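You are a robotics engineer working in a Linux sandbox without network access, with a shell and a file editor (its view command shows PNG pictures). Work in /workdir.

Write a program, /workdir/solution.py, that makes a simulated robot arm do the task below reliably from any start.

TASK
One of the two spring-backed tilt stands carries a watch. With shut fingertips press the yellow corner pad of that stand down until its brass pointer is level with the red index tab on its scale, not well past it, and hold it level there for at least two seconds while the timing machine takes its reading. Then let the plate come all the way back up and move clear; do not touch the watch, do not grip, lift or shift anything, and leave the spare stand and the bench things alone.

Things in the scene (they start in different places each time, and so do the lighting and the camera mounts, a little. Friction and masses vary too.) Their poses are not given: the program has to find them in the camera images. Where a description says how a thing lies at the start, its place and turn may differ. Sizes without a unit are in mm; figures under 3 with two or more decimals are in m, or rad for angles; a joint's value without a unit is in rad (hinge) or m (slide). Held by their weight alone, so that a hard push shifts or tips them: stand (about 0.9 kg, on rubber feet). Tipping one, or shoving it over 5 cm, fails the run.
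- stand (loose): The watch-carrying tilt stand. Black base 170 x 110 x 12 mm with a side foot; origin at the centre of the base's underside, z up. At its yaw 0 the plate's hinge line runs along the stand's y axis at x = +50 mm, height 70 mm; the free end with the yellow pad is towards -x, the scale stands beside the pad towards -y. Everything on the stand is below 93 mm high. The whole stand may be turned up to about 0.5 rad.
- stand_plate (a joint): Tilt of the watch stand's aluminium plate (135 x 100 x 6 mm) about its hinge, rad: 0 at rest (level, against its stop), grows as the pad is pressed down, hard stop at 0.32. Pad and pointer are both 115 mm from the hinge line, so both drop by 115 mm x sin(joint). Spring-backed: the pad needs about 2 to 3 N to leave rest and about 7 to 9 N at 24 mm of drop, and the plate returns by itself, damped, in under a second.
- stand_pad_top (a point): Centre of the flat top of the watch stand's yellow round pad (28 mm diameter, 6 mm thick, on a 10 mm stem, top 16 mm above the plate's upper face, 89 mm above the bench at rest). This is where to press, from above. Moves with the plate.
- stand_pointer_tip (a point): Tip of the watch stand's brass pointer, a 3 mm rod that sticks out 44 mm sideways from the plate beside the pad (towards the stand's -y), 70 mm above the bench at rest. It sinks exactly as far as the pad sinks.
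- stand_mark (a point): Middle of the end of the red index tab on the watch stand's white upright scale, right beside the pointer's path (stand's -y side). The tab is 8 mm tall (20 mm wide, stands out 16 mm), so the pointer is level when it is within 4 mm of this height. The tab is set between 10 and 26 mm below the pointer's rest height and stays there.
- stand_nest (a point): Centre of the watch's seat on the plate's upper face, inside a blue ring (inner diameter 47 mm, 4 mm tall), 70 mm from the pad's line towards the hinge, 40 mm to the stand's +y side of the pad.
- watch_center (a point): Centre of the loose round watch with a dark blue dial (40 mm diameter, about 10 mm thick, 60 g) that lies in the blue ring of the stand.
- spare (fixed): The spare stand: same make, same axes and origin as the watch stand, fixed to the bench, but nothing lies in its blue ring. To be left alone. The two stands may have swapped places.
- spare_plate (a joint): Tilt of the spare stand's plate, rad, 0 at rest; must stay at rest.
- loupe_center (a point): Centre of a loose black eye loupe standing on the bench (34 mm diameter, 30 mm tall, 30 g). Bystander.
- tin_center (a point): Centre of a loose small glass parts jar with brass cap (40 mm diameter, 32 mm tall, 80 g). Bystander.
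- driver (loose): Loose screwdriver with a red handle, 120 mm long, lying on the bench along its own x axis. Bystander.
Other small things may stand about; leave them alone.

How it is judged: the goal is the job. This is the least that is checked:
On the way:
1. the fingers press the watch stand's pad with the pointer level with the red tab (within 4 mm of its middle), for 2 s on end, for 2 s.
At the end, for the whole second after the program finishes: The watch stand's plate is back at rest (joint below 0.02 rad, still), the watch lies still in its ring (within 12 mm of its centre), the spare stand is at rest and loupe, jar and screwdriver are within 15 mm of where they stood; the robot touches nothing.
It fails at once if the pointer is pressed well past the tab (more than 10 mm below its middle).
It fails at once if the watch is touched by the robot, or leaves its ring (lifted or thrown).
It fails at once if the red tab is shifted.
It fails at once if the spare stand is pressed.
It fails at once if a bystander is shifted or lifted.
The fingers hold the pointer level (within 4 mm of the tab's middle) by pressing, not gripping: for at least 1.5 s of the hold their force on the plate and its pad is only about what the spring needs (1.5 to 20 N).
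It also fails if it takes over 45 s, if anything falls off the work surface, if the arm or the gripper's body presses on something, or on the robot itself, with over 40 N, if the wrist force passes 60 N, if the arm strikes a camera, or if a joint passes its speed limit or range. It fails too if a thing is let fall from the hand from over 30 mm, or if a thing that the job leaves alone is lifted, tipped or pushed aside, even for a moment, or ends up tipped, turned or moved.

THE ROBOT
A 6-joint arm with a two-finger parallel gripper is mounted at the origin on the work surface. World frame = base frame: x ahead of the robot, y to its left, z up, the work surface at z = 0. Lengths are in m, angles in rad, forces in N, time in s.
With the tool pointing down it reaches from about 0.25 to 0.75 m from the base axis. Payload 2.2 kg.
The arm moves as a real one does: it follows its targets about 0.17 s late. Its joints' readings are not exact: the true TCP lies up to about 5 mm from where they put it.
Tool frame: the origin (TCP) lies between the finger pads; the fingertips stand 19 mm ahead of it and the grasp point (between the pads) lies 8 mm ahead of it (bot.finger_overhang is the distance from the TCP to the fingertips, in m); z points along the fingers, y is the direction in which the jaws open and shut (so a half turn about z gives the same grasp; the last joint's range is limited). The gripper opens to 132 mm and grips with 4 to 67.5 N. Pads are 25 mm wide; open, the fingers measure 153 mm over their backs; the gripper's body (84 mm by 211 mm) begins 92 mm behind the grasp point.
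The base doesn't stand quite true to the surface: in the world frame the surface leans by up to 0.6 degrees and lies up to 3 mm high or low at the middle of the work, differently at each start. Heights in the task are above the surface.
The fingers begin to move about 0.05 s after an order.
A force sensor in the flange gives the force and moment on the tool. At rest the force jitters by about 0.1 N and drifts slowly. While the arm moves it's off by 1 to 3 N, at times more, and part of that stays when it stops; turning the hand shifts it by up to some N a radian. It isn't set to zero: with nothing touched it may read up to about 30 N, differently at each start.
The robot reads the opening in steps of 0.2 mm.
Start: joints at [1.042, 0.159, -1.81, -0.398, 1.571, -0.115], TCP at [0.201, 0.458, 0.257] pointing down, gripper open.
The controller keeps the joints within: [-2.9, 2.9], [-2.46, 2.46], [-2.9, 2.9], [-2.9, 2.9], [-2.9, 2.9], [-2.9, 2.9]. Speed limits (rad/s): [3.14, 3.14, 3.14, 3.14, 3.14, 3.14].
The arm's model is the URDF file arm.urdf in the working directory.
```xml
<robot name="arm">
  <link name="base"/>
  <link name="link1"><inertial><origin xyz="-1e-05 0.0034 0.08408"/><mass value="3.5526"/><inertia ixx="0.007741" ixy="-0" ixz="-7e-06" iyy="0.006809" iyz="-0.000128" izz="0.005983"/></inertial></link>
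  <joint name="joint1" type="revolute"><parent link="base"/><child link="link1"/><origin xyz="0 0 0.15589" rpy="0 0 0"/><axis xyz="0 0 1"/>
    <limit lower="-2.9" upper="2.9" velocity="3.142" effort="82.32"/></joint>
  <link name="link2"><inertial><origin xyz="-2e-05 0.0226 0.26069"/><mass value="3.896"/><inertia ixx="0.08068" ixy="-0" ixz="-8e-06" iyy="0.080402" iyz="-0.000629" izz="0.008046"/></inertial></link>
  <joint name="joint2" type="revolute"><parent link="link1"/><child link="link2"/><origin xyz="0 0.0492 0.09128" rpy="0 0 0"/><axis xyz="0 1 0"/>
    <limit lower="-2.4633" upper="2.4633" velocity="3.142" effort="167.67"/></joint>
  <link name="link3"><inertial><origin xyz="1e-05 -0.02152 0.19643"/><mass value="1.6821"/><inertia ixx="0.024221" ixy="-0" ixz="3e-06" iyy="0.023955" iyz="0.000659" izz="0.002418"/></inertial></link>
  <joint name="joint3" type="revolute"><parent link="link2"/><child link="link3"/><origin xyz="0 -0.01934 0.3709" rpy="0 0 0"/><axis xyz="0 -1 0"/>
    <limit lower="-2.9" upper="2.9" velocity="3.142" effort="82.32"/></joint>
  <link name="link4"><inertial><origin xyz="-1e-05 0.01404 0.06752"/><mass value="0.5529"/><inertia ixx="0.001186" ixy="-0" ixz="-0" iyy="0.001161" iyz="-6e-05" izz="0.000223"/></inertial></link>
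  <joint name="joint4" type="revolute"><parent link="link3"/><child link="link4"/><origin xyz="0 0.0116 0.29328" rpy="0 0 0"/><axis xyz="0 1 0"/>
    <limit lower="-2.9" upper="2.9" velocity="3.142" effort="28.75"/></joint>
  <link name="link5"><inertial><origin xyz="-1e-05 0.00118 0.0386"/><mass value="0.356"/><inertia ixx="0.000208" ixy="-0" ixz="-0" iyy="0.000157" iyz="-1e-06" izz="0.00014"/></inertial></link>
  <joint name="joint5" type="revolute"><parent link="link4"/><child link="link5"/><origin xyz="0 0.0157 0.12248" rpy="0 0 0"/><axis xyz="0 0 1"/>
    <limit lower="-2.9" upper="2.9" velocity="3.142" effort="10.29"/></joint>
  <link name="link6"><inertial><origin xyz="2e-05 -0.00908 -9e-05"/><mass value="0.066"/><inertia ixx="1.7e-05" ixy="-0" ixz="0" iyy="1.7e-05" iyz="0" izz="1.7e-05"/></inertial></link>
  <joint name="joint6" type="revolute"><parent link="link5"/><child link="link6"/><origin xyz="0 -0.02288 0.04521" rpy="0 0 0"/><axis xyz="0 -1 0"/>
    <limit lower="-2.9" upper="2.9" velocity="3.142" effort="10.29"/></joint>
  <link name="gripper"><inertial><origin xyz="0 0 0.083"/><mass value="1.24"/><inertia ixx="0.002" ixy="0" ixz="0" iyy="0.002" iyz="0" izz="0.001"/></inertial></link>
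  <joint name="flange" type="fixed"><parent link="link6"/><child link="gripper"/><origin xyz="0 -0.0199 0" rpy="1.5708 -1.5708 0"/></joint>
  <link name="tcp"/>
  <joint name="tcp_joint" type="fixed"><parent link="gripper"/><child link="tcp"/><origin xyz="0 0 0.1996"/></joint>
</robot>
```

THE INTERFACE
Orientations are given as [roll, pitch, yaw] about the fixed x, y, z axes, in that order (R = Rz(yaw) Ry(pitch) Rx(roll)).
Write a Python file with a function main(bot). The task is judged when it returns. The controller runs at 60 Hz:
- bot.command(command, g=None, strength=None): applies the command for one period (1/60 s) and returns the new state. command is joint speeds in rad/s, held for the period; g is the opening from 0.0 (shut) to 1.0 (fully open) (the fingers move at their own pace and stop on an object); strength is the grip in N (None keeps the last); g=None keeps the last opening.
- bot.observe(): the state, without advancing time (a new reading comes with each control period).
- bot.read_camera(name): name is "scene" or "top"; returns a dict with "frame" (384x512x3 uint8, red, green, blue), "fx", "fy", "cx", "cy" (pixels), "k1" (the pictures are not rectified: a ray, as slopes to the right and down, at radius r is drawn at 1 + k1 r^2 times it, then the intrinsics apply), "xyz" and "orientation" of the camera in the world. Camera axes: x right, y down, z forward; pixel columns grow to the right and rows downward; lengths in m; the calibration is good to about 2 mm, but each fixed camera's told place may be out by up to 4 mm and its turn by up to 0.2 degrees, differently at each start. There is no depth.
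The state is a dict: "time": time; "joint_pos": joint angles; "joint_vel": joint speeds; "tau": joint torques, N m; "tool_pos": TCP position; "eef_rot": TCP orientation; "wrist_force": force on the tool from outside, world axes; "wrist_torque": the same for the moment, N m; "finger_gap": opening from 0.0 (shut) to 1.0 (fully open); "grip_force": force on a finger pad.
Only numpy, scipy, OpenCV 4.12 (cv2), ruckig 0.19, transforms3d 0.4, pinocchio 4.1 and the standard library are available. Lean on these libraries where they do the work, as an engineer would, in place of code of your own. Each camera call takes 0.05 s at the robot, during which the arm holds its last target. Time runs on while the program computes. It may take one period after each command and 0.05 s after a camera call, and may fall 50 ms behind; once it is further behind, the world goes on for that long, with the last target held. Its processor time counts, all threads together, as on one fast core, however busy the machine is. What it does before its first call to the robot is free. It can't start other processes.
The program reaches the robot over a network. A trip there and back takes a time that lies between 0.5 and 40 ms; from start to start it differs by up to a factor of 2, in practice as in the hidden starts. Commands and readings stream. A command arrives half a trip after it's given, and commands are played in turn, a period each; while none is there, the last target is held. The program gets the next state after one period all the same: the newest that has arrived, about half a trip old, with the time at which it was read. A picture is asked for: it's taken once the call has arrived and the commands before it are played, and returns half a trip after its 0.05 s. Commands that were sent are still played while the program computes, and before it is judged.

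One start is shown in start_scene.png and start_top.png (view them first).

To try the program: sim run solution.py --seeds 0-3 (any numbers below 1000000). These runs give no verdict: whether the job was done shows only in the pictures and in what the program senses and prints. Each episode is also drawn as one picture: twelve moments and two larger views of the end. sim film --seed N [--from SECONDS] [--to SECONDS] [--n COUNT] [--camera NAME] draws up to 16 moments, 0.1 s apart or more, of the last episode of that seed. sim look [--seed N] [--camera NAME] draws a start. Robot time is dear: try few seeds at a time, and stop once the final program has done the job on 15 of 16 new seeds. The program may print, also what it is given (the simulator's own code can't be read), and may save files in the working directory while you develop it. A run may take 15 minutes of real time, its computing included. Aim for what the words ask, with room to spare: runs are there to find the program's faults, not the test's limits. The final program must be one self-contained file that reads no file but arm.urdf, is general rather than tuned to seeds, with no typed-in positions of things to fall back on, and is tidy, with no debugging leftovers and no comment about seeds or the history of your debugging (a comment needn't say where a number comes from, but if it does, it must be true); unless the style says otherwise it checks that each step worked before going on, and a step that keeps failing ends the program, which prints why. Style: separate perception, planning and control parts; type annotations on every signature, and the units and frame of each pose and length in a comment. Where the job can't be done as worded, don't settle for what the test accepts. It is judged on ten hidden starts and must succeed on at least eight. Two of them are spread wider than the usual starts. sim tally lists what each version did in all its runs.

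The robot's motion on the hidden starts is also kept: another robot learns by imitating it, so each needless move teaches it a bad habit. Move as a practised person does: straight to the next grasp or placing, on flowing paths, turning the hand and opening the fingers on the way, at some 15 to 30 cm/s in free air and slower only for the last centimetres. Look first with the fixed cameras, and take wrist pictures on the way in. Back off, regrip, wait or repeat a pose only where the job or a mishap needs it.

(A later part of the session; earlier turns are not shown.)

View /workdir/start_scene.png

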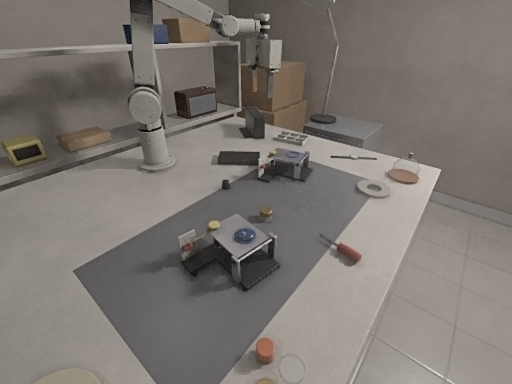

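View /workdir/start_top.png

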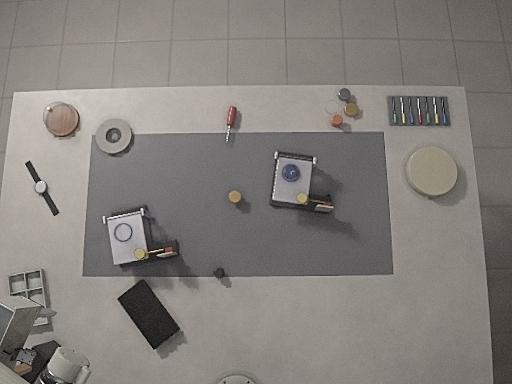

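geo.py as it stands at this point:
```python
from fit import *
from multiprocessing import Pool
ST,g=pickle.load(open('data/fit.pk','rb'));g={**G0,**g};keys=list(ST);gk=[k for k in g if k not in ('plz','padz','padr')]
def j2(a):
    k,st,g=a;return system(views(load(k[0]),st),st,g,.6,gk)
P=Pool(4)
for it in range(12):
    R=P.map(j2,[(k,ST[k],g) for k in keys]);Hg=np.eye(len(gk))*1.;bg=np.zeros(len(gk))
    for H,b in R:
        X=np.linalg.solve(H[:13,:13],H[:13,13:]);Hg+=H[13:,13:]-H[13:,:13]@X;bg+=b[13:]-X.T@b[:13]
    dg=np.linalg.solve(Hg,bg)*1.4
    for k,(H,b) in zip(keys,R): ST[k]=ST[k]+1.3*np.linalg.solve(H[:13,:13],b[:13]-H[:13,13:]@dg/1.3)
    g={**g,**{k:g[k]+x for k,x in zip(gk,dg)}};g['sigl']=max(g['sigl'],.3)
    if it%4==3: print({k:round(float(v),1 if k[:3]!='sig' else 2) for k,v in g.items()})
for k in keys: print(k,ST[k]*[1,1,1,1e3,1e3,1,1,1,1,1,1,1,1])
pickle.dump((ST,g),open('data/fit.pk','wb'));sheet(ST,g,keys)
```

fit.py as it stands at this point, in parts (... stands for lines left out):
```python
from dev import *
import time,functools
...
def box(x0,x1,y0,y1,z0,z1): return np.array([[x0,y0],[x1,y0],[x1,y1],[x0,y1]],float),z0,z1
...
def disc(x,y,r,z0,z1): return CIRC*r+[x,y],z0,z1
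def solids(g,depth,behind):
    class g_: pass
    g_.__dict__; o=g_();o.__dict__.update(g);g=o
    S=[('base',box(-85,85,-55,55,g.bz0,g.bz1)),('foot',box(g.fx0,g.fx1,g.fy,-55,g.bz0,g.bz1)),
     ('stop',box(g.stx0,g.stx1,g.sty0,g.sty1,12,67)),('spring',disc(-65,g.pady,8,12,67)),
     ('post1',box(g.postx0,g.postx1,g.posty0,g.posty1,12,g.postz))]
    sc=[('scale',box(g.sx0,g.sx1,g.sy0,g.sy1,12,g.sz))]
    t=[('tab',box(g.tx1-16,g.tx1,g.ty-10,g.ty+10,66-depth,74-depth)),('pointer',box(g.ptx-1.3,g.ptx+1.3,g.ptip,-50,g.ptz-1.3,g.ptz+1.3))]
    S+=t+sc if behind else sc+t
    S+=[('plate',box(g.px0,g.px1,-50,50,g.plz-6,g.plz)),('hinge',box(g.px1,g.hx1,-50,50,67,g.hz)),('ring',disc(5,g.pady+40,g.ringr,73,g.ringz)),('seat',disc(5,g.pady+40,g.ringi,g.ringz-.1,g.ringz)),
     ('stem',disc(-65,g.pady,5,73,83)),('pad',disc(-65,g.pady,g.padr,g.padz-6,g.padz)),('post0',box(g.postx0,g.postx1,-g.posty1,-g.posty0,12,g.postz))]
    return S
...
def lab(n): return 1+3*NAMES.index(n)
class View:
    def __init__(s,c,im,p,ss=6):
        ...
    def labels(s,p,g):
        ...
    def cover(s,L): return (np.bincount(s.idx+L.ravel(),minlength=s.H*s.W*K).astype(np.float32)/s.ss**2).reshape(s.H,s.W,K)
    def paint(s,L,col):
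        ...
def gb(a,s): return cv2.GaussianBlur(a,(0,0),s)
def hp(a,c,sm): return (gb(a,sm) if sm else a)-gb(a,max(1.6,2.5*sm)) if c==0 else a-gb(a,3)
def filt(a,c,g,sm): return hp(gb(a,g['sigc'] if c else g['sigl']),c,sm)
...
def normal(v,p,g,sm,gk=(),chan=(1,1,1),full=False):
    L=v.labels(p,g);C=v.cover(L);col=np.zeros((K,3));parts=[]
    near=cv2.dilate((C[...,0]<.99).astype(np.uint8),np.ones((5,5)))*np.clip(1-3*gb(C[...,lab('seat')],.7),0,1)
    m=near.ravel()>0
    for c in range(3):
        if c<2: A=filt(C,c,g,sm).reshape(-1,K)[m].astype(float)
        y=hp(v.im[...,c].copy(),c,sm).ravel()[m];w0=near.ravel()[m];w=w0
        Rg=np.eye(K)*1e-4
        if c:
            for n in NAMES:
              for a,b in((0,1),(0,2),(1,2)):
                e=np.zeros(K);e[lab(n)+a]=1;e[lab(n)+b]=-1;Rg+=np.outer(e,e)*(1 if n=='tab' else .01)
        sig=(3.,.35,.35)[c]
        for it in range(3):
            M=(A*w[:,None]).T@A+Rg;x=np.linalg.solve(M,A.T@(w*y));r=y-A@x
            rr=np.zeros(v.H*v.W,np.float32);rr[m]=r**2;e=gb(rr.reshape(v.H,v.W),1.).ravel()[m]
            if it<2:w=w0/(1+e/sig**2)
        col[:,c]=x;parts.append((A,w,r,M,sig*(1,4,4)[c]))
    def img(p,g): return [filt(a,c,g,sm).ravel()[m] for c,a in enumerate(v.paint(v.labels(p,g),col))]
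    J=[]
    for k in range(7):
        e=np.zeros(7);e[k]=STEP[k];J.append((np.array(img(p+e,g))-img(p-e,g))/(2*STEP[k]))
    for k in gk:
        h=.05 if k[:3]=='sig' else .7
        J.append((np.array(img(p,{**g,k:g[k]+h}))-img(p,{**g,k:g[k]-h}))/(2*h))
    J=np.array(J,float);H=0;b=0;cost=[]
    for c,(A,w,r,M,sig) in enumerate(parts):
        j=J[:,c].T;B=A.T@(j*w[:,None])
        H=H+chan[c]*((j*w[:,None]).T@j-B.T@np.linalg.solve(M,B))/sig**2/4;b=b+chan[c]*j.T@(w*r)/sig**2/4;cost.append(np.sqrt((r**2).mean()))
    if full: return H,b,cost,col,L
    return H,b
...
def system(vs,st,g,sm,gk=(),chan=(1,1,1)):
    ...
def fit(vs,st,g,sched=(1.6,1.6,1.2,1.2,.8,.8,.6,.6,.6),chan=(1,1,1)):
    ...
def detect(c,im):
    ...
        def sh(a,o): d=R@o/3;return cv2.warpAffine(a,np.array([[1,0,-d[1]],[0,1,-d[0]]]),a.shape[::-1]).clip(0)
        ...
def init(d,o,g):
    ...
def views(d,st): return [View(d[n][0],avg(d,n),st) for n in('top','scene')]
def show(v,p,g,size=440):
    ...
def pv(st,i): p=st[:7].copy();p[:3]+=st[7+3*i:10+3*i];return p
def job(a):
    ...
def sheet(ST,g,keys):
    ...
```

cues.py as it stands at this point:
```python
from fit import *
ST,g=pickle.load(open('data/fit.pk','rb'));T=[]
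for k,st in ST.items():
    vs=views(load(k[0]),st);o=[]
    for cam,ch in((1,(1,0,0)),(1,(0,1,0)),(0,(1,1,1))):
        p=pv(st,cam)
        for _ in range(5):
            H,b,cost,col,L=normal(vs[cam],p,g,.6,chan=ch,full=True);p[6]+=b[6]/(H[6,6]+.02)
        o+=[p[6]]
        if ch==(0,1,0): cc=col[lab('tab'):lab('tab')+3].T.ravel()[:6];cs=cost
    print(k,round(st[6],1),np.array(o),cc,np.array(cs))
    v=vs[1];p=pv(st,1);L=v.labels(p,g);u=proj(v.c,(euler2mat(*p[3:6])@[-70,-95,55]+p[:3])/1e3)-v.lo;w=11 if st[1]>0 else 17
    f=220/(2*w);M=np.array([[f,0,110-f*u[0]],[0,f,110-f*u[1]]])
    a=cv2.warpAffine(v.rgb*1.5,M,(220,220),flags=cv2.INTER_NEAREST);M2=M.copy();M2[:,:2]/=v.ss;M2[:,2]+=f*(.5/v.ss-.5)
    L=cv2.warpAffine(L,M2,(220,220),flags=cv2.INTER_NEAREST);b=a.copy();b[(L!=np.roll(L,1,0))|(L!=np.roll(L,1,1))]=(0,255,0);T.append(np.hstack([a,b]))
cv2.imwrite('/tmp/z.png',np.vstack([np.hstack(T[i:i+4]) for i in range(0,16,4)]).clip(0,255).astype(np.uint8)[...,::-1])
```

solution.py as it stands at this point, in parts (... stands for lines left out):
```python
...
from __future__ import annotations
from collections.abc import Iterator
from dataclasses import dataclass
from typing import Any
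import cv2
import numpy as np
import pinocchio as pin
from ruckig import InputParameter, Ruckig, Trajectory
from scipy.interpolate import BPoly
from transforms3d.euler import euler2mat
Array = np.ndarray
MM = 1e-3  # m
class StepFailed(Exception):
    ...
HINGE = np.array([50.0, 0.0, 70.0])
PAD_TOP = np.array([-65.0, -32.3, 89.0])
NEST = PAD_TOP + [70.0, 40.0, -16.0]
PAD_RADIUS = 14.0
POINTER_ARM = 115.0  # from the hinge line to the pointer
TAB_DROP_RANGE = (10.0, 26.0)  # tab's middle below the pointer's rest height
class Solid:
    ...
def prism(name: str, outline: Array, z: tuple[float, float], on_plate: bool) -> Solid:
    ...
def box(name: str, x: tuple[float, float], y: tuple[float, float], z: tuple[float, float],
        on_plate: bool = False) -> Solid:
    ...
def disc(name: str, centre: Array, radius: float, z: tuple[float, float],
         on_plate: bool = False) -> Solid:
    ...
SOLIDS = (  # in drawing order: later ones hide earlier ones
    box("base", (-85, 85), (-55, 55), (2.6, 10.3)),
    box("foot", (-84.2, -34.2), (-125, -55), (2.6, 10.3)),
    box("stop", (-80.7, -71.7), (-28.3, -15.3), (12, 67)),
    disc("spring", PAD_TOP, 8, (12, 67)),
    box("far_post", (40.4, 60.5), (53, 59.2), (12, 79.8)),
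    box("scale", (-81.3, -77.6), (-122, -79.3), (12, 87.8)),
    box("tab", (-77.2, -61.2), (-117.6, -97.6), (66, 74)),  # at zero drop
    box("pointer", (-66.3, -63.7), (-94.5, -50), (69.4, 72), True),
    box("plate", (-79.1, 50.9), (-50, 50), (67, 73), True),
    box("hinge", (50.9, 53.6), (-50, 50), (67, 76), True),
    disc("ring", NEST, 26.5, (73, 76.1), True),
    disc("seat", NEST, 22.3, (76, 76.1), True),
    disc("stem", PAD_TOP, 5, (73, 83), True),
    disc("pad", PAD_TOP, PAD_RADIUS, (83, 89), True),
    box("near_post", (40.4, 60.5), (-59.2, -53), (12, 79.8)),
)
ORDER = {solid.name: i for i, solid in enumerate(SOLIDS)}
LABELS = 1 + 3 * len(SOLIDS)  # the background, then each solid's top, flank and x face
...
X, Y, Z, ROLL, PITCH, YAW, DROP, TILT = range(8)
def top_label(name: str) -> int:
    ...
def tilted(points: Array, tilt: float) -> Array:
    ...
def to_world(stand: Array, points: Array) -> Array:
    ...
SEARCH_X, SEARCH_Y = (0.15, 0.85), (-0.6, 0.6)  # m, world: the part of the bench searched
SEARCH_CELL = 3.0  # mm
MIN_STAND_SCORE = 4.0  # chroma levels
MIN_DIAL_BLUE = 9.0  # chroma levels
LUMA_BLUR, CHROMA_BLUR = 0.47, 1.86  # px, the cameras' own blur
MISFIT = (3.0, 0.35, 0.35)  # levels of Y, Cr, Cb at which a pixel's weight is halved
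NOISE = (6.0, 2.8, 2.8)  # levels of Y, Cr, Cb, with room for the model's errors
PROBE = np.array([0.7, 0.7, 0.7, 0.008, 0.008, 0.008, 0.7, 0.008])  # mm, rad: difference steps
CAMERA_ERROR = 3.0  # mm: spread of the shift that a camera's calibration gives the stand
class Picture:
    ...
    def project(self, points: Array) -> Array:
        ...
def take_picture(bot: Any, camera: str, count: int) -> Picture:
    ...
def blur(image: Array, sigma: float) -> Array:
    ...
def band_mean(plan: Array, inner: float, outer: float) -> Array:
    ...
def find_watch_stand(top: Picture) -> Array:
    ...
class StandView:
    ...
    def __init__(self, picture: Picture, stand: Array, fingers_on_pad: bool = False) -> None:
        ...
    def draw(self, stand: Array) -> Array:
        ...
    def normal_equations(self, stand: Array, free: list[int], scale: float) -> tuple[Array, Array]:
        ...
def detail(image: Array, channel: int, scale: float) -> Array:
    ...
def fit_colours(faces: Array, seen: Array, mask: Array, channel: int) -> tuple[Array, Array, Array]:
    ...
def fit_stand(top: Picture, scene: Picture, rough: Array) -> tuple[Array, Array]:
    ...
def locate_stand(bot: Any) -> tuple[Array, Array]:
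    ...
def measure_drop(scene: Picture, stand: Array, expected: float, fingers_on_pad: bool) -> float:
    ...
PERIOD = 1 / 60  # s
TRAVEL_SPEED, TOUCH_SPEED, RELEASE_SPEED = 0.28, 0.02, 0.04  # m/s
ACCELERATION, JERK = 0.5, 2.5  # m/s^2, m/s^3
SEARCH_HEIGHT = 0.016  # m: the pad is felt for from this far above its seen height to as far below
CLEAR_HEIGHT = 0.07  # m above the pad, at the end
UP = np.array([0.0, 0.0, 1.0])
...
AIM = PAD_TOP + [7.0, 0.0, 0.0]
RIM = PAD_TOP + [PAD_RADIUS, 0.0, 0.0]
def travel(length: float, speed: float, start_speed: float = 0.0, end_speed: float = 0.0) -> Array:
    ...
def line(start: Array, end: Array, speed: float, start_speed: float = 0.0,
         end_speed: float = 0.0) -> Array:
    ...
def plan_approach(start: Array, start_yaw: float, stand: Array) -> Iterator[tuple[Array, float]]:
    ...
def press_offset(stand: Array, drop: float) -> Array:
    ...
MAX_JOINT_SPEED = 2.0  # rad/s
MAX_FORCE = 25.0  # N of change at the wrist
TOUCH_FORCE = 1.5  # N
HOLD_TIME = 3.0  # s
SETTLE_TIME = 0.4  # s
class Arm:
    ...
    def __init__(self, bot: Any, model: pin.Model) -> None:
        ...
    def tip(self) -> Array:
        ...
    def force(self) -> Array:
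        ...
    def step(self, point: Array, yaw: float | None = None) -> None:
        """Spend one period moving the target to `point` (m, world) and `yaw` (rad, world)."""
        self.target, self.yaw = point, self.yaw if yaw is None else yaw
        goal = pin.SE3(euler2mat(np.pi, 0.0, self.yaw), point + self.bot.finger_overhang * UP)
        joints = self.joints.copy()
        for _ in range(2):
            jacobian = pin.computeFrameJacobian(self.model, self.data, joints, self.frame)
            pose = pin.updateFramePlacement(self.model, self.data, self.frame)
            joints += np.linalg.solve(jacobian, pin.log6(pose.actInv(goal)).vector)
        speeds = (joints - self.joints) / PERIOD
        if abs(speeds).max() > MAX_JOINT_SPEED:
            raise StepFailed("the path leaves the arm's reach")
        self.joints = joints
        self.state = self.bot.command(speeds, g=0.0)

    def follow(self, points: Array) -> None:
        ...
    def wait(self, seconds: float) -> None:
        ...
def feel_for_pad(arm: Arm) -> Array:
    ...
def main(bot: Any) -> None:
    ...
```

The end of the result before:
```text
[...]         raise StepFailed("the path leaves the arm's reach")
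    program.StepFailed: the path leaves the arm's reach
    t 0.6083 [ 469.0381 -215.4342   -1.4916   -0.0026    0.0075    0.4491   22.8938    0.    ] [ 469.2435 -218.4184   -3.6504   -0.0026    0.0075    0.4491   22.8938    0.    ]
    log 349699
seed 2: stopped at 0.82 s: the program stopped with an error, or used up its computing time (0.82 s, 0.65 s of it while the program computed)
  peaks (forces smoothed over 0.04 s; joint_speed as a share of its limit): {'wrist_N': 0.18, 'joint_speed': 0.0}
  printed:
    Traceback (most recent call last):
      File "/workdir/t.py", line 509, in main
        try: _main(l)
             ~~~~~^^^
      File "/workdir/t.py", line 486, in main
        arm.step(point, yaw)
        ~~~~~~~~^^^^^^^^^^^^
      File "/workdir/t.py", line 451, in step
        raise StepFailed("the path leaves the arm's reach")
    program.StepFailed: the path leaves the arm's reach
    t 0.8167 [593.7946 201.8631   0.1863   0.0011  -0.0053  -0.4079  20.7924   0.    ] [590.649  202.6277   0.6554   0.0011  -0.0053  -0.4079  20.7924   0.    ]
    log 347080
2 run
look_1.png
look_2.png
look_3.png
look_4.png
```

```bash
cd /workdir; cat > kin.py <<'E'
import solution as S,numpy as np,pinocchio as pin
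from transforms3d.euler import mat2euler
np.set_printoptions(precision=3,suppress=True,linewidth=200)
m=pin.buildModelFromUrdf('arm.urdf');d=m.createData()
class B:
    finger_overhang=.019
    def __init__(s): s.q=np.array([1.04237749,0.15945235,-1.81059847,-0.39712222,1.57080363,-0.11466404]);s.V=[];s.Q=[]
    def observe(s):
        pin.framesForwardKinematics(m,d,s.q);T=d.oMf[m.getFrameId('tcp')]
        return dict(joint_pos=s.q.copy(),tool_pos=T.translation.copy(),eef_rot=np.array(mat2euler(T.rotation)),wrist_force=np.zeros(3))
    def command(s,v,g=None): s.q=s.q+v/60;s.V.append(v);s.Q.append(s.q);return s.observe()
S.MAX_JOINT_SPEED=100
print(B().observe())
for x,y,yaw in[(469,-215,.45),(593,201,-.4),(340,-330,-.7),(340,-330,.7),(700,380,-.7),(700,-380,.7),(350,150,.7)]:
    b=B();a=S.Arm(b,m);st=np.array([x,y,0,0,0,yaw,20,0.])
    for p,w in S.plan_approach(a.target,a.yaw,st): a.step(p,w)
    print(x,y,len(b.V)/60,abs(np.array(b.V)).max(0),b.V[0],np.min(b.Q,0),np.max(b.Q,0))
E
python kin.py
```

```text
{'joint_pos': array([ 1.042,  0.159, -1.811, -0.397,  1.571, -0.115]), 'tool_pos': array([0.201, 0.457, 0.257]), 'eef_rot': array([-3.141,  0.002,  1.157]), 'wrist_force': array([0., 0., 0.])}
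Traceback (most recent call last):
  File "/workdir/kin.py", line 16, in <module>
    for p,w in S.plan_approach(a.target,a.yaw,st): a.step(p,w)
                                                   ~~~~~~^^^^^
  File "/workdir/solution.py", line 451, in step
    raise StepFailed("the path leaves the arm's reach")
solution.StepFailed: the path leaves the arm's reach
```

```bash
cd /workdir; cat > /tmp/k.py <<'E'
exec(open('kin.py').read().split('for x,y,yaw')[0])
b=B();a=S.Arm(b,m);st=np.array([469,-215,0,0,0,.45,20,0.])
P=list(S.plan_approach(a.target,a.yaw,st));print(a.target,len(P),P[:2],P[-1])
print(pin.computeFrameJacobian(m,a.data,a.joints,a.frame),pin.updateFramePlacement(m,a.data,a.frame))
E
PYTHONPATH=. python /tmp/k.py
```

```text
Traceback (most recent call last):
  File "/tmp/k.py", line 1, in <module>
    exec(open('kin.py').read().split('for x,y,yaw')[0])
    ~~~~^^^^^^^^^^^^^^^^^^^^^^^^^^^^^^^^^^^^^^^^^^^^^^^
  File "<string>", line 1, in <module>
  File "/workdir/solution.py", line 18, in <module>
    import cv2
ModuleNotFoundError: No module named 'cv2'
```

```bash
cd /workdir; cp /tmp/k.py k.py; python k.py
```

```text
{'joint_pos': array([ 1.042,  0.159, -1.811, -0.397,  1.571, -0.115]), 'tool_pos': array([0.201, 0.457, 0.257]), 'eef_rot': array([-3.141,  0.002,  1.157]), 'wrist_force': array([0., 0., 0.])}
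[0.201 0.457 0.238] 216 [(array([0.201, 0.457, 0.238]), np.float64(1.157038114953932)), (array([0.201, 0.457, 0.238]), np.float64(1.157038114148091))] (array([ 0.431, -0.269,  0.105]), np.float64(0.44999999999999996))
[[-0.     0.01   0.353 -0.241  0.028  0.   ]
 [-0.5    0.001  0.041 -0.028 -0.241 -0.   ]
 [ 0.     0.496 -0.438  0.168  0.     0.   ]
 [-0.002  0.114 -0.114  0.114  0.993  0.   ]
 [-0.    -0.993  0.993 -0.993  0.114  0.   ]
 [-1.     0.    -0.     0.    -0.     1.   ]]   R =
-3.67321e-06           -1  3.67321e-06
           0 -3.67321e-06           -1
           1 -3.67321e-06  1.34923e-11
  p = 7.33172e-07     -0.2195 2.69307e-12
```

```bash
cd /workdir; rm k.py; python - <<'E'
s=open('solution.py').read()
s=s.replace("""            pose = pin.updateFramePlacement(self.model, self.data, self.frame)
            joints += np.linalg.solve(jacobian, pin.log6(pose.actInv(goal)).vector)""","""            pin.framesForwardKinematics(self.model, self.data, joints)
            error = pin.log6(self.data.oMf[self.frame].actInv(goal)).vector
            joints += np.linalg.solve(jacobian, error)""")
open('solution.py','w').write(s)
E
python kin.py && cat solution.py wrap.txt > t.py && sim run t.py --seeds 1-2 --film; ls pics
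```

```text
{'joint_pos': array([ 1.042,  0.159, -1.811, -0.397,  1.571, -0.115]), 'tool_pos': array([0.201, 0.457, 0.257]), 'eef_rot': array([-3.141,  0.002,  1.157]), 'wrist_force': array([0., 0., 0.])}
469 -215 3.6 [0.854 0.627 0.522 0.464 0.001 0.484] [ 0.    -0.063 -0.156 -0.221 -0.001  0.   ] [-0.671 -0.302 -2.303 -0.858  1.571 -1.121] [ 1.042  0.403 -1.813 -0.401  1.571 -0.115]
593 201 2.4166666666666665 [0.581 0.465 0.195 0.495 0.001 0.903] [ 0.    -0.062 -0.155 -0.221 -0.001  0.   ] [ 0.25   0.125 -1.898 -0.772  1.571 -0.163] [ 1.042  0.509 -1.789 -0.401  1.571  0.652]
340 -330 3.65 [1.164 0.792 0.623 0.635 0.001 0.19 ] [ 0.    -0.063 -0.156 -0.221 -0.001  0.   ] [-0.994 -0.619 -2.451 -0.972  1.571 -0.294] [ 1.042  0.226 -1.813 -0.249  1.571 -0.115]
340 -330 3.933333333333333 [1.085 0.704 0.603 0.448 0.001 0.869] [ 0.    -0.063 -0.156 -0.221 -0.001  0.   ] [-1.005 -0.552 -2.416 -0.865  1.571 -1.705] [ 1.042  0.395 -1.813 -0.285  1.571 -0.115]
700 380 2.4833333333333334 [0.448 0.645 0.832 0.306 0.001 1.317] [ 0.    -0.062 -0.155 -0.221 -0.001  0.   ] [ 0.477  0.158 -1.813 -0.404  1.571 -0.15 ] [ 1.042  0.944 -0.938 -0.244  1.571  1.178]
700 -380 4.5 [0.719 0.934 1.576 0.643 0.001 0.579] [ 0.    -0.063 -0.155 -0.221 -0.001  0.   ] [-0.65  -0.122 -2.141 -0.497  1.571 -1.35 ] [ 1.042  1.199 -0.391  0.     1.571 -0.115]
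350 150 2.316666666666667 [0.793 0.567 0.543 0.98  0.001 0.481] [ 0.    -0.063 -0.156 -0.221 -0.001  0.   ] [ 0.093 -0.218 -2.562 -1.03   1.571 -0.607] [ 1.042  0.158 -1.813 -0.401  1.571 -0.115]
seed 1: ran (11.84 s, 0.56 s of it while the program computed)
  peaks (forces smoothed over 0.04 s; joint_speed as a share of its limit): {'wrist_N': 9.53, 'joint_speed': 0.27}
  printed:
    t 0.6083 [ 469.0381 -215.4342   -1.4916   -0.0026    0.0075    0.4491   22.8938    0.    ] [ 469.2435 -218.4184   -3.6504   -0.0026    0.0075    0.4491   22.8938    0.    ]
    t 5.0083 touch [0.     0.     0.0048]
    t 6.2917 err [ 0.0009 -0.0006  0.0012] [-7.7384  2.1751  8.2848]
    drop 22.893774993940056 21.1469149763362
    rest -1.8700074668503377
    log 349699
seed 2: ran (10.63 s, 0.65 s of it while the program computed)
  peaks (forces smoothed over 0.04 s; joint_speed as a share of its limit): {'wrist_N': 9.09, 'joint_speed': 0.28}
  printed:
    t 0.8167 [593.7946 201.8631   0.1863   0.0011  -0.0053  -0.4079  20.7924   0.    ] [590.649  202.6277   0.6554   0.0011  -0.0053  -0.4079  20.7924   0.    ]
    t 4.05 touch [0.     0.     0.0041]
    t 5.2667 err [ 0.0014 -0.0007  0.0013] [-5.6985  1.8696  6.7995]
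    drop 20.792414475218305 17.915878530301995
    rest -0.14609600461628142
    log 347080
seed 1 drawn, picture: /workdir/pics/film_12_1.png
seed 2 drawn, picture: /workdir/pics/film_12_2.png
2 run
film_12_1.png
film_12_2.png
look_1.png
look_2.png
look_3.png
look_4.png
```

View /workdir/pics/film_12_1.png

```bash
cd /workdir; cat > tr.py <<'E'
import pickle,sys,numpy as np,cv2
np.set_printoptions(precision=2,suppress=True,linewidth=200)
T=[]
for tag in sys.argv[1:]:
    L,P=pickle.load(open('data/r%s.pkl'%tag,'rb'));f0=L[0][1]['wrist_force']
    im=np.full((450,1500,3),255,np.uint8)
    F=np.array([s['wrist_force']-f0 for _,s in L]);z=np.array([s['tool_pos'][2]-.019 for _,s in L]);t=np.array([s['time'] for _,s in L])
    for k in range(-10,11,2): cv2.line(im,(0,225-20*k),(1500,225-20*k),(220,220,220))
    for k in range(13): cv2.line(im,(k*120,0),(k*120,450),(220,220,220))
    for y,c in((F[:,0],(0,0,255)),(F[:,1],(0,160,0)),(F[:,2],(255,0,0)),((z-.09)*200,(0,0,0))): cv2.polylines(im,[np.c_[t*120,225-20*y].astype(np.int32)],False,c)
    T.append(im)
cv2.imwrite('/tmp/z.png',np.vstack(T))
E
python tr.py 349699 347080; sim film --seed 1 --camera foo
```

View /tmp/z.png

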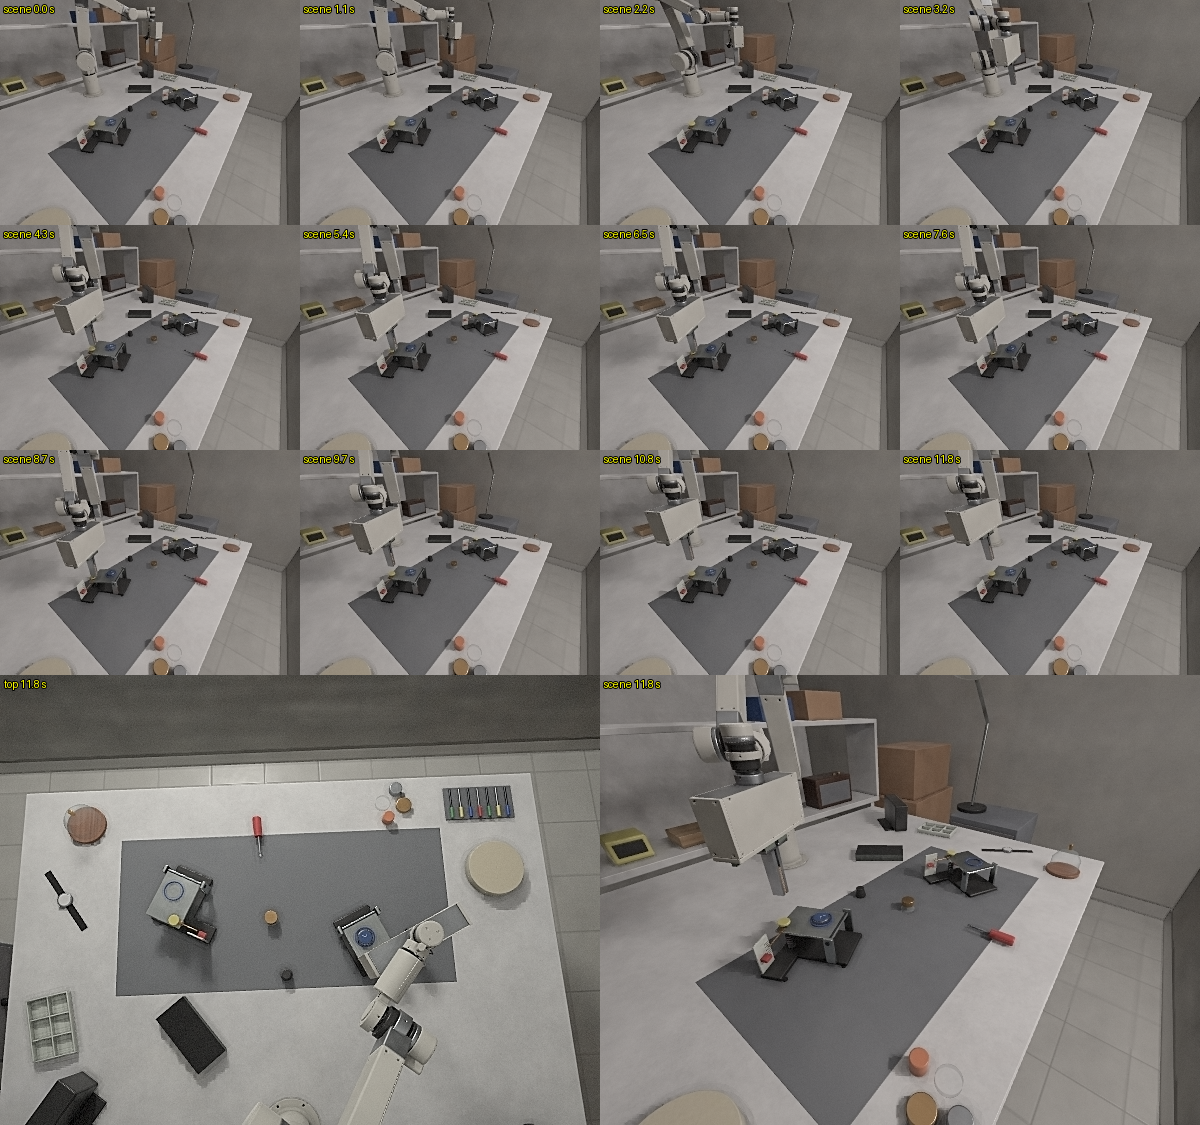

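```text
refused: cameras: scene, top
```

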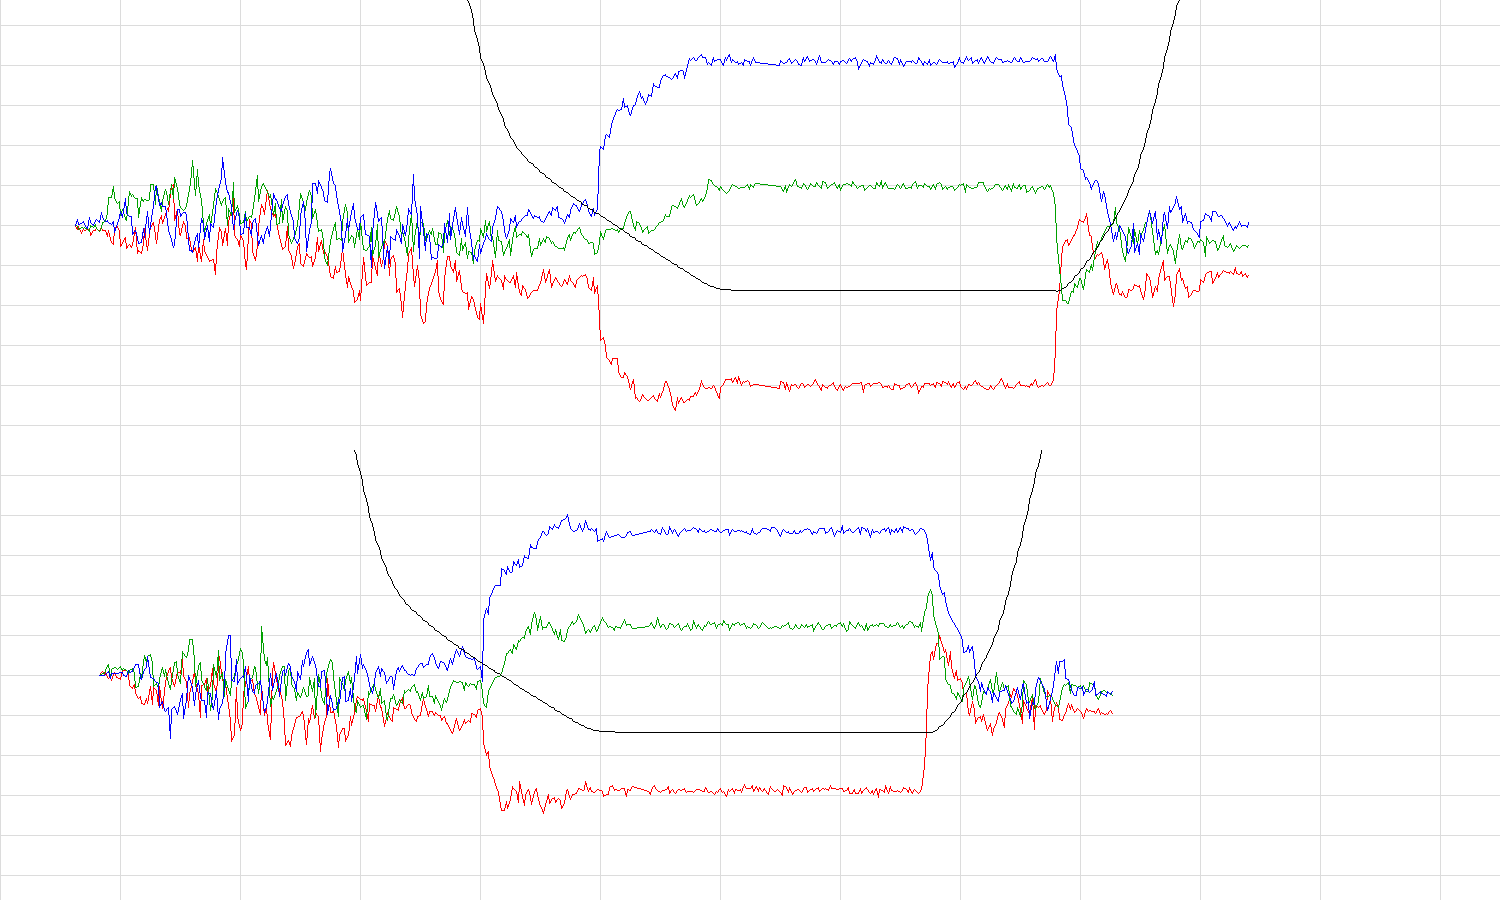

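```bash
cd /workdir; cat > hold.py <<'E'
import solution as S,pickle,sys,numpy as np,cv2
np.set_printoptions(precision=2,suppress=True,linewidth=200)
class B:
    def __init__(s,P): s.P=list(P)
    def read_camera(s,n):
        i=[k for k,p in enumerate(s.P) if p[0]==n][0];return s.P.pop(i)[2]
def crop(pic,st,over):
    v=S.StandView(pic,st);u=pic.project(S.to_world(st,np.array([-50,-55,70.])));w=36*.75/np.linalg.norm(pic.position-st[:3]/1e3);f=440/(2*w)
    M=np.array([[f,0,220-f*u[0]],[0,f,220-f*u[1]]]);a=cv2.warpAffine(cv2.cvtColor(pic.ycc,cv2.COLOR_YCrCb2BGR)*1.4,M,(440,440),flags=cv2.INTER_CUBIC)
    if over:
        M[:,2]+=f*(v.corner+.5/v.zoom-.5);M[:,:2]/=v.zoom;L=cv2.warpAffine(v.draw(st),M,(440,440),flags=cv2.INTER_NEAREST);a[(L!=np.roll(L,1,0))|(L!=np.roll(L,1,1))]=(0,255,0)
    return a
if __name__=='__main__':
  T=[]
  for tag in sys.argv[1:]:
    L,P=pickle.load(open('data/r%s.pkl'%tag,'rb'));b=B(P);top,sc=S.take_picture(b,'top',1),S.take_picture(b,'scene',2)
    st,seen=S.fit_stand(top,sc,S.find_watch_stand(top));h=S.take_picture(b,'scene',2);e=S.take_picture(b,'scene',1)
    d=S.measure_drop(h,seen,st[6],True);s2=seen.copy();s2[7]=np.arcsin(d/115)
    for pic,s,f in((sc,seen,False),(h,s2,True),(e,seen,False)):
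        s=s.copy();v=S.StandView(pic,s,f);fr=[0,2,6,7]
        for _ in range(8):
            H,r=v.normal_equations(s,fr,.6);s[fr]+=np.linalg.solve(H,r)
        print(tag,d,(s-seen)[:3],s[6],115*np.sin(s[7]))
    T.append(np.hstack([crop(sc,seen,0),crop(h,s2,0),crop(h,s2,1),crop(e,seen,1)]))
    q=L[0][1]['joint_pos']+np.cumsum([c for c,_ in L],0)/60
    for k in range(150,len(L),25): print(k,(L[k][1]['joint_pos']-q[k])*1e3,L[k][1]['tool_pos']*1e3,L[k][1]['finger_gap'],L[k][1]['grip_force'])
  cv2.imwrite('/tmp/z.png',np.vstack(T).clip(0,255).astype(np.uint8))
E
python hold.py 349699 347080
```

View /tmp/z.png

```text
349699 21.146914976336102 [-0.    0.   -0.03] 22.877611649991213 0.0022280563353677366
349699 21.146914976336102 [ 0.34  0.   -0.04] 22.41083310823454 20.930039563141275
349699 21.146914976336102 [-0.12  0.   -0.12] 22.8359238779282 -0.6651299592416164
150 [ 97.92 -91.22 -50.69  37.3   -0.03  45.74] [365.13 -64.81 221.58] 0.0029162889090359623 0.0
175 [  65.97 -112.77  -73.27   36.08    0.03   36.55] [ 400.19 -174.    202.94] 0.0029162889090359623 0.0
200 [ 10.51 -70.33  -0.14  66.47  -0.07   9.32] [ 426.93 -258.92  157.7 ] 0.0029162889090359623 0.0
225 [  0.21 -13.32   4.93  13.24  -0.04   0.19] [ 431.96 -269.58  125.97] 0.0029162889090359623 0.0
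250 [ 0.03 -8.83  4.67 10.95 -0.   -0.01] [ 431.91 -269.64  115.62] 0.0029162889090359623 0.0
275 [-0.05 -8.82  4.85 11.49 -0.4   0.88] [ 431.44 -270.01  107.25] 0.0029162889090359623 2.4175321073562372
300 [ 0.22 -9.11  4.73 11.24 -0.33  0.68] [ 430.74 -270.43   99.09] 0.0029162889090359623 3.4511312633912894
325 [ 0.26 -2.02  1.5   0.12 -0.14 -0.02] [ 430.47 -270.62   92.85] 0.0029162889090359623 3.8418246658066124
350 [ 0.3  -1.25  1.14 -1.04 -0.15 -0.13] [ 430.47 -270.6    92.54] 0.0029162889090359623 3.78321033048013
375 [ 0.27 -1.3   1.12 -1.06 -0.13 -0.13] [ 430.47 -270.61   92.56] 0.0029162889090359623 3.783207493587156
400 [ 0.28 -1.29  1.11 -1.09 -0.14 -0.13] [ 430.47 -270.61   92.56] 0.0029162889090359623 3.7833500283963173
425 [ 0.3  -1.32  1.12 -1.07 -0.11 -0.1 ] [ 430.48 -270.6    92.57] 0.0029162889090359623 3.7832092401252893
450 [ 0.29 -1.32  1.07 -1.05 -0.18 -0.13] [ 430.44 -270.6    92.55] 0.0029162889090359623 3.7832985491371542
475 [ -0.59  10.65  -4.21 -18.45  -0.14  -0.99] [ 430.49 -270.65   92.58] 0.0029162889090359623 3.7833627824339127
500 [ -3.18  20.15 -11.18 -27.68   0.09  -3.4 ] [ 429.43 -269.67  103.46] 0.0029162889090359623 0.8317536860704422
525 [ -3.19  44.48 -28.77 -72.13  -0.03  -0.5 ] [ 430.35 -270.47  131.73] 0.0029162889090359623 0.0
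550 [ -3.15   7.56  -7.7  -18.46  -0.07  -0.48] [ 431.02 -271.01  178.02] 0.0029162889090359623 0.0
575 [-0.2  -0.32  0.63 -0.43 -0.02 -0.02] [ 431.58 -269.53  182.31] 0.0029162889090359623 0.0
347080 17.91587853030201 [-0.    0.   -0.17] 20.50980651169557 -0.48675992039524246
347080 17.91587853030201 [-0.22  0.   -0.27] 21.26215208965162 17.783024977710905
347080 17.91587853030201 [-0.47  0.   -0.33] 20.678731569303814 -0.4016571674182603
150 [ -0.58 -13.1    5.2   13.33   0.05  -1.46] [528.05 195.18 128.92] 0.0029162889090359623 0.0
175 [-0.57 -7.71  3.39  9.59  0.06 -0.25] [527.6  195.07 117.49] 0.0029162889090359623 0.0
200 [-0.81 -7.65  3.65 10.01  0.3  -0.38] [527.47 195.14 109.15] 0.0029162889090359623 1.9998788653174415
225 [-1.83 -7.65  4.17  9.28  0.57 -0.29] [527.24 195.19 101.16] 0.0029162889090359623 3.1530319713056087
250 [-2.25 -1.98  0.99 -0.89  0.77  0.09] [527.09 195.23  94.98] 0.0029162889090359623 3.5497522784862667
275 [-2.24 -1.35  0.57 -2.13  0.78  0.12] [527.1  195.24  94.69] 0.0029162889090359623 3.48383447737433
300 [-2.27 -1.34  0.55 -2.09  0.76  0.14] [527.08 195.21  94.66] 0.0029162889090359623 3.484047643141821
325 [-2.3  -1.31  0.59 -2.06  0.81  0.13] [527.09 195.2   94.66] 0.0029162889090359623 3.484051355626434
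350 [-2.22 -1.32  0.56 -2.07  0.8   0.15] [527.07 195.25  94.65] 0.0029162889090359623 3.4839668835047632
375 [-2.29 -1.35  0.53 -2.12  0.79  0.15] [527.09 195.21  94.67] 0.0029162889090359623 3.483874025987461
400 [ -1.83   7.24  -4.16 -15.42   0.82   0.51] [527.09 195.23  94.68] 0.0029162889090359623 3.4839425061363727
425 [ -0.57  18.05 -12.49 -24.96   0.22   2.01] [525.33 194.51 103.78] 0.0029162889090359623 0.7163502305047587
450 [ -0.59  38.74 -29.65 -66.49   0.24   0.75] [526.82 194.9  135.33] 0.0029162889090359623 0.0
475 [ -0.58   4.05  -6.05 -12.29   0.28   0.79] [527.61 195.12 179.26] 0.0029162889090359623 0.0
```

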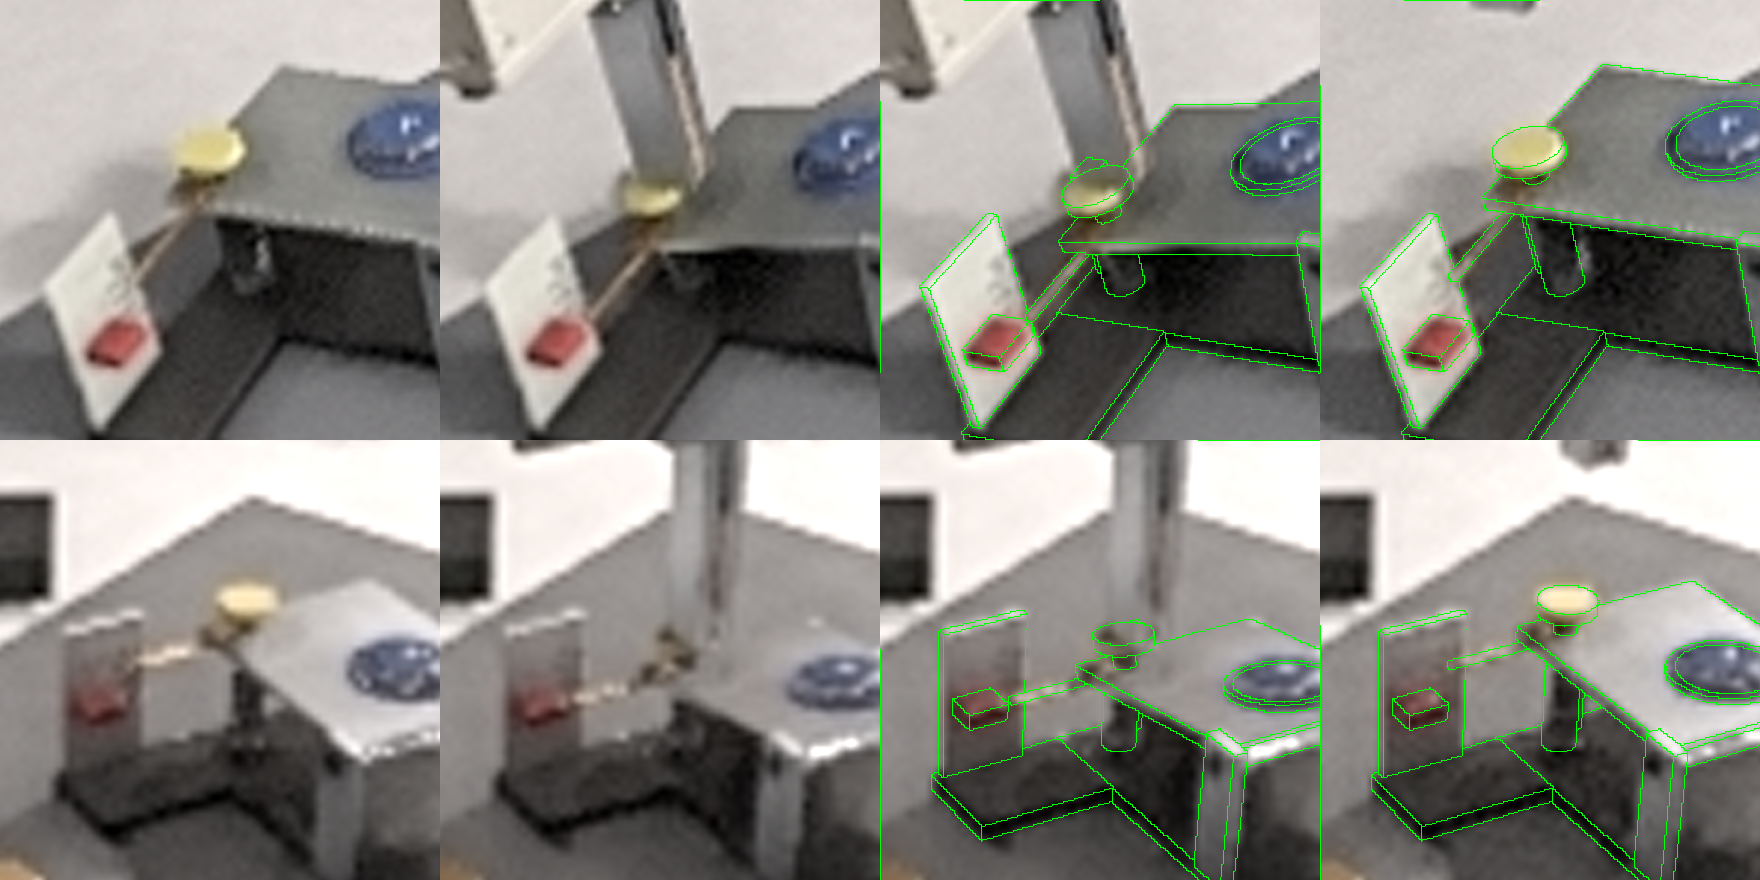

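```bash
cd /workdir; cp data/fit.pk data/fit0.pk
sed -i "s/hz=73)/hz=73,tw=10,th=4,tx0=-77.2)/; s/box(g.tx1-16,g.tx1,g.ty-10,g.ty+10,66-depth,74-depth)/box(g.tx0,g.tx1,g.ty-g.tw,g.ty+g.tw,70-g.th-depth,70+g.th-depth)/; s/(1 if n=='tab' else .01)/(.003 if n=='tab' else .01)/" fit.py
export OMP_NUM_THREADS=1 OPENBLAS_NUM_THREADS=1; python geo.py | sed -n 3p; sed -i 's/1,(0,1,0)),(0/1,(0,1,0)),(0/; s/if ch==(0,1,0)/if ch==(1,0,0)/' cues.py; python cues.py
```

View /tmp/z.png

```text
{'pady': -32.3, 'px0': -79.2, 'px1': 50.9, 'hx1': 53.6, 'postx0': 40.5, 'postx1': 60.5, 'posty0': 52.9, 'posty1': 59.1, 'postz': 79.7, 'sx0': -81.2, 'sx1': -77.6, 'sy0': -122.0, 'sy1': -79.3, 'sz': 87.9, 'tx1': -61.3, 'ty': -107.8, 'fx0': -84.2, 'fx1': -34.2, 'fy': -124.8, 'bz0': 2.5, 'bz1': 10.4, 'ptip': -94.5, 'ringr': 26.6, 'stx0': -80.4, 'stx1': -72.2, 'sty0': -28.6, 'sty1': -14.9, 'sigl': 0.47, 'sigc': 1.88, 'padr': 14.0, 'padz': 89.0, 'plz': 73.0, 'ptx': -65.0, 'ptz': 70.7, 'ringz': 76.0, 'ringi': 22.1, 'hz': 76.1, 'tw': 9.9, 'th': 3.9, 'tx0': -75.8}
(0, 0) 8.4 [9.36 8.31 5.4 ] [-29.68 -36.35 -29.45   7.41   4.57   8.  ] [6.54 0.22 0.29]
(0, 1) 21.6 [21.53 21.36 21.55] [-24.85 -54.56 -51.87  23.21   6.5    6.68] [3.63 0.2  0.23]
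(1, 0) 21.9 [21.86 23.12 21.23] [ 18.24 -17.15  30.16  28.02  18.65  38.17] [4.58 0.27 0.31]
(1, 1) 14.2 [14.92 14.87 10.24] [45.62 11.53 66.01 29.73 16.36 22.12] [6.56 0.2  0.25]
(2, 0) 20.9 [21.23 18.35 17.03] [-22.53 -48.77 -52.78  25.94  13.64   4.92] [5.33 0.2  0.23]
(2, 1) 16.8 [16.98 16.83 15.1 ] [ -5.65 -28.47 -33.13  22.25  20.19   9.82] [3.7  0.29 0.34]
(3, 0) 20.1 [21.2  17.91 17.85] [ 13.31 -13.24  -1.85  31.08  -0.81   9.49] [5.3  0.24 0.27]
(3, 1) 21.4 [21.84 18.43 18.6 ] [-27.36 -70.13 -74.66  33.35   5.4    4.13] [6.81 0.2  0.25]
(4, 0) 22.9 [23.36 20.03 19.19] [ 21.94 -21.17 -18.4   26.12   7.88   4.37] [7.41 0.25 0.25]
(4, 1) 24.2 [24.36 23.73 27.52] [-77.09 -71.45 -73.85  11.78   2.52  16.5 ] [5.55 0.16 0.18]
(5, 0) 24.0 [21.63 24.6  28.42] [   9.76 -192.72   28.14   14.34   27.69   38.63] [4.4  0.21 0.26]
(5, 1) 23.3 [23.52 23.34 22.18] [ -9.34 -43.88  12.59  21.89  17.14  20.67] [7.31 0.21 0.28]
(6, 0) 26.7 [27.4  26.48 20.91] [-30.43 -82.48 -82.75   9.55   7.12   1.56] [6.76 0.19 0.17]
(6, 1) 23.3 [23.21 25.12 21.88] [-26.75 -47.58 -45.39  18.58  11.57  13.97] [4.25 0.28 0.26]
(7, 0) 17.3 [17.7  16.41 15.86] [-57.69 258.88 -80.17  23.27  17.29  10.74] [4.2  0.19 0.23]
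(7, 1) 17.7 [17.63 15.74 18.69] [ 27.82 -37.43  -8.46  22.92  11.57   7.55] [7.01 0.17 0.21]
```

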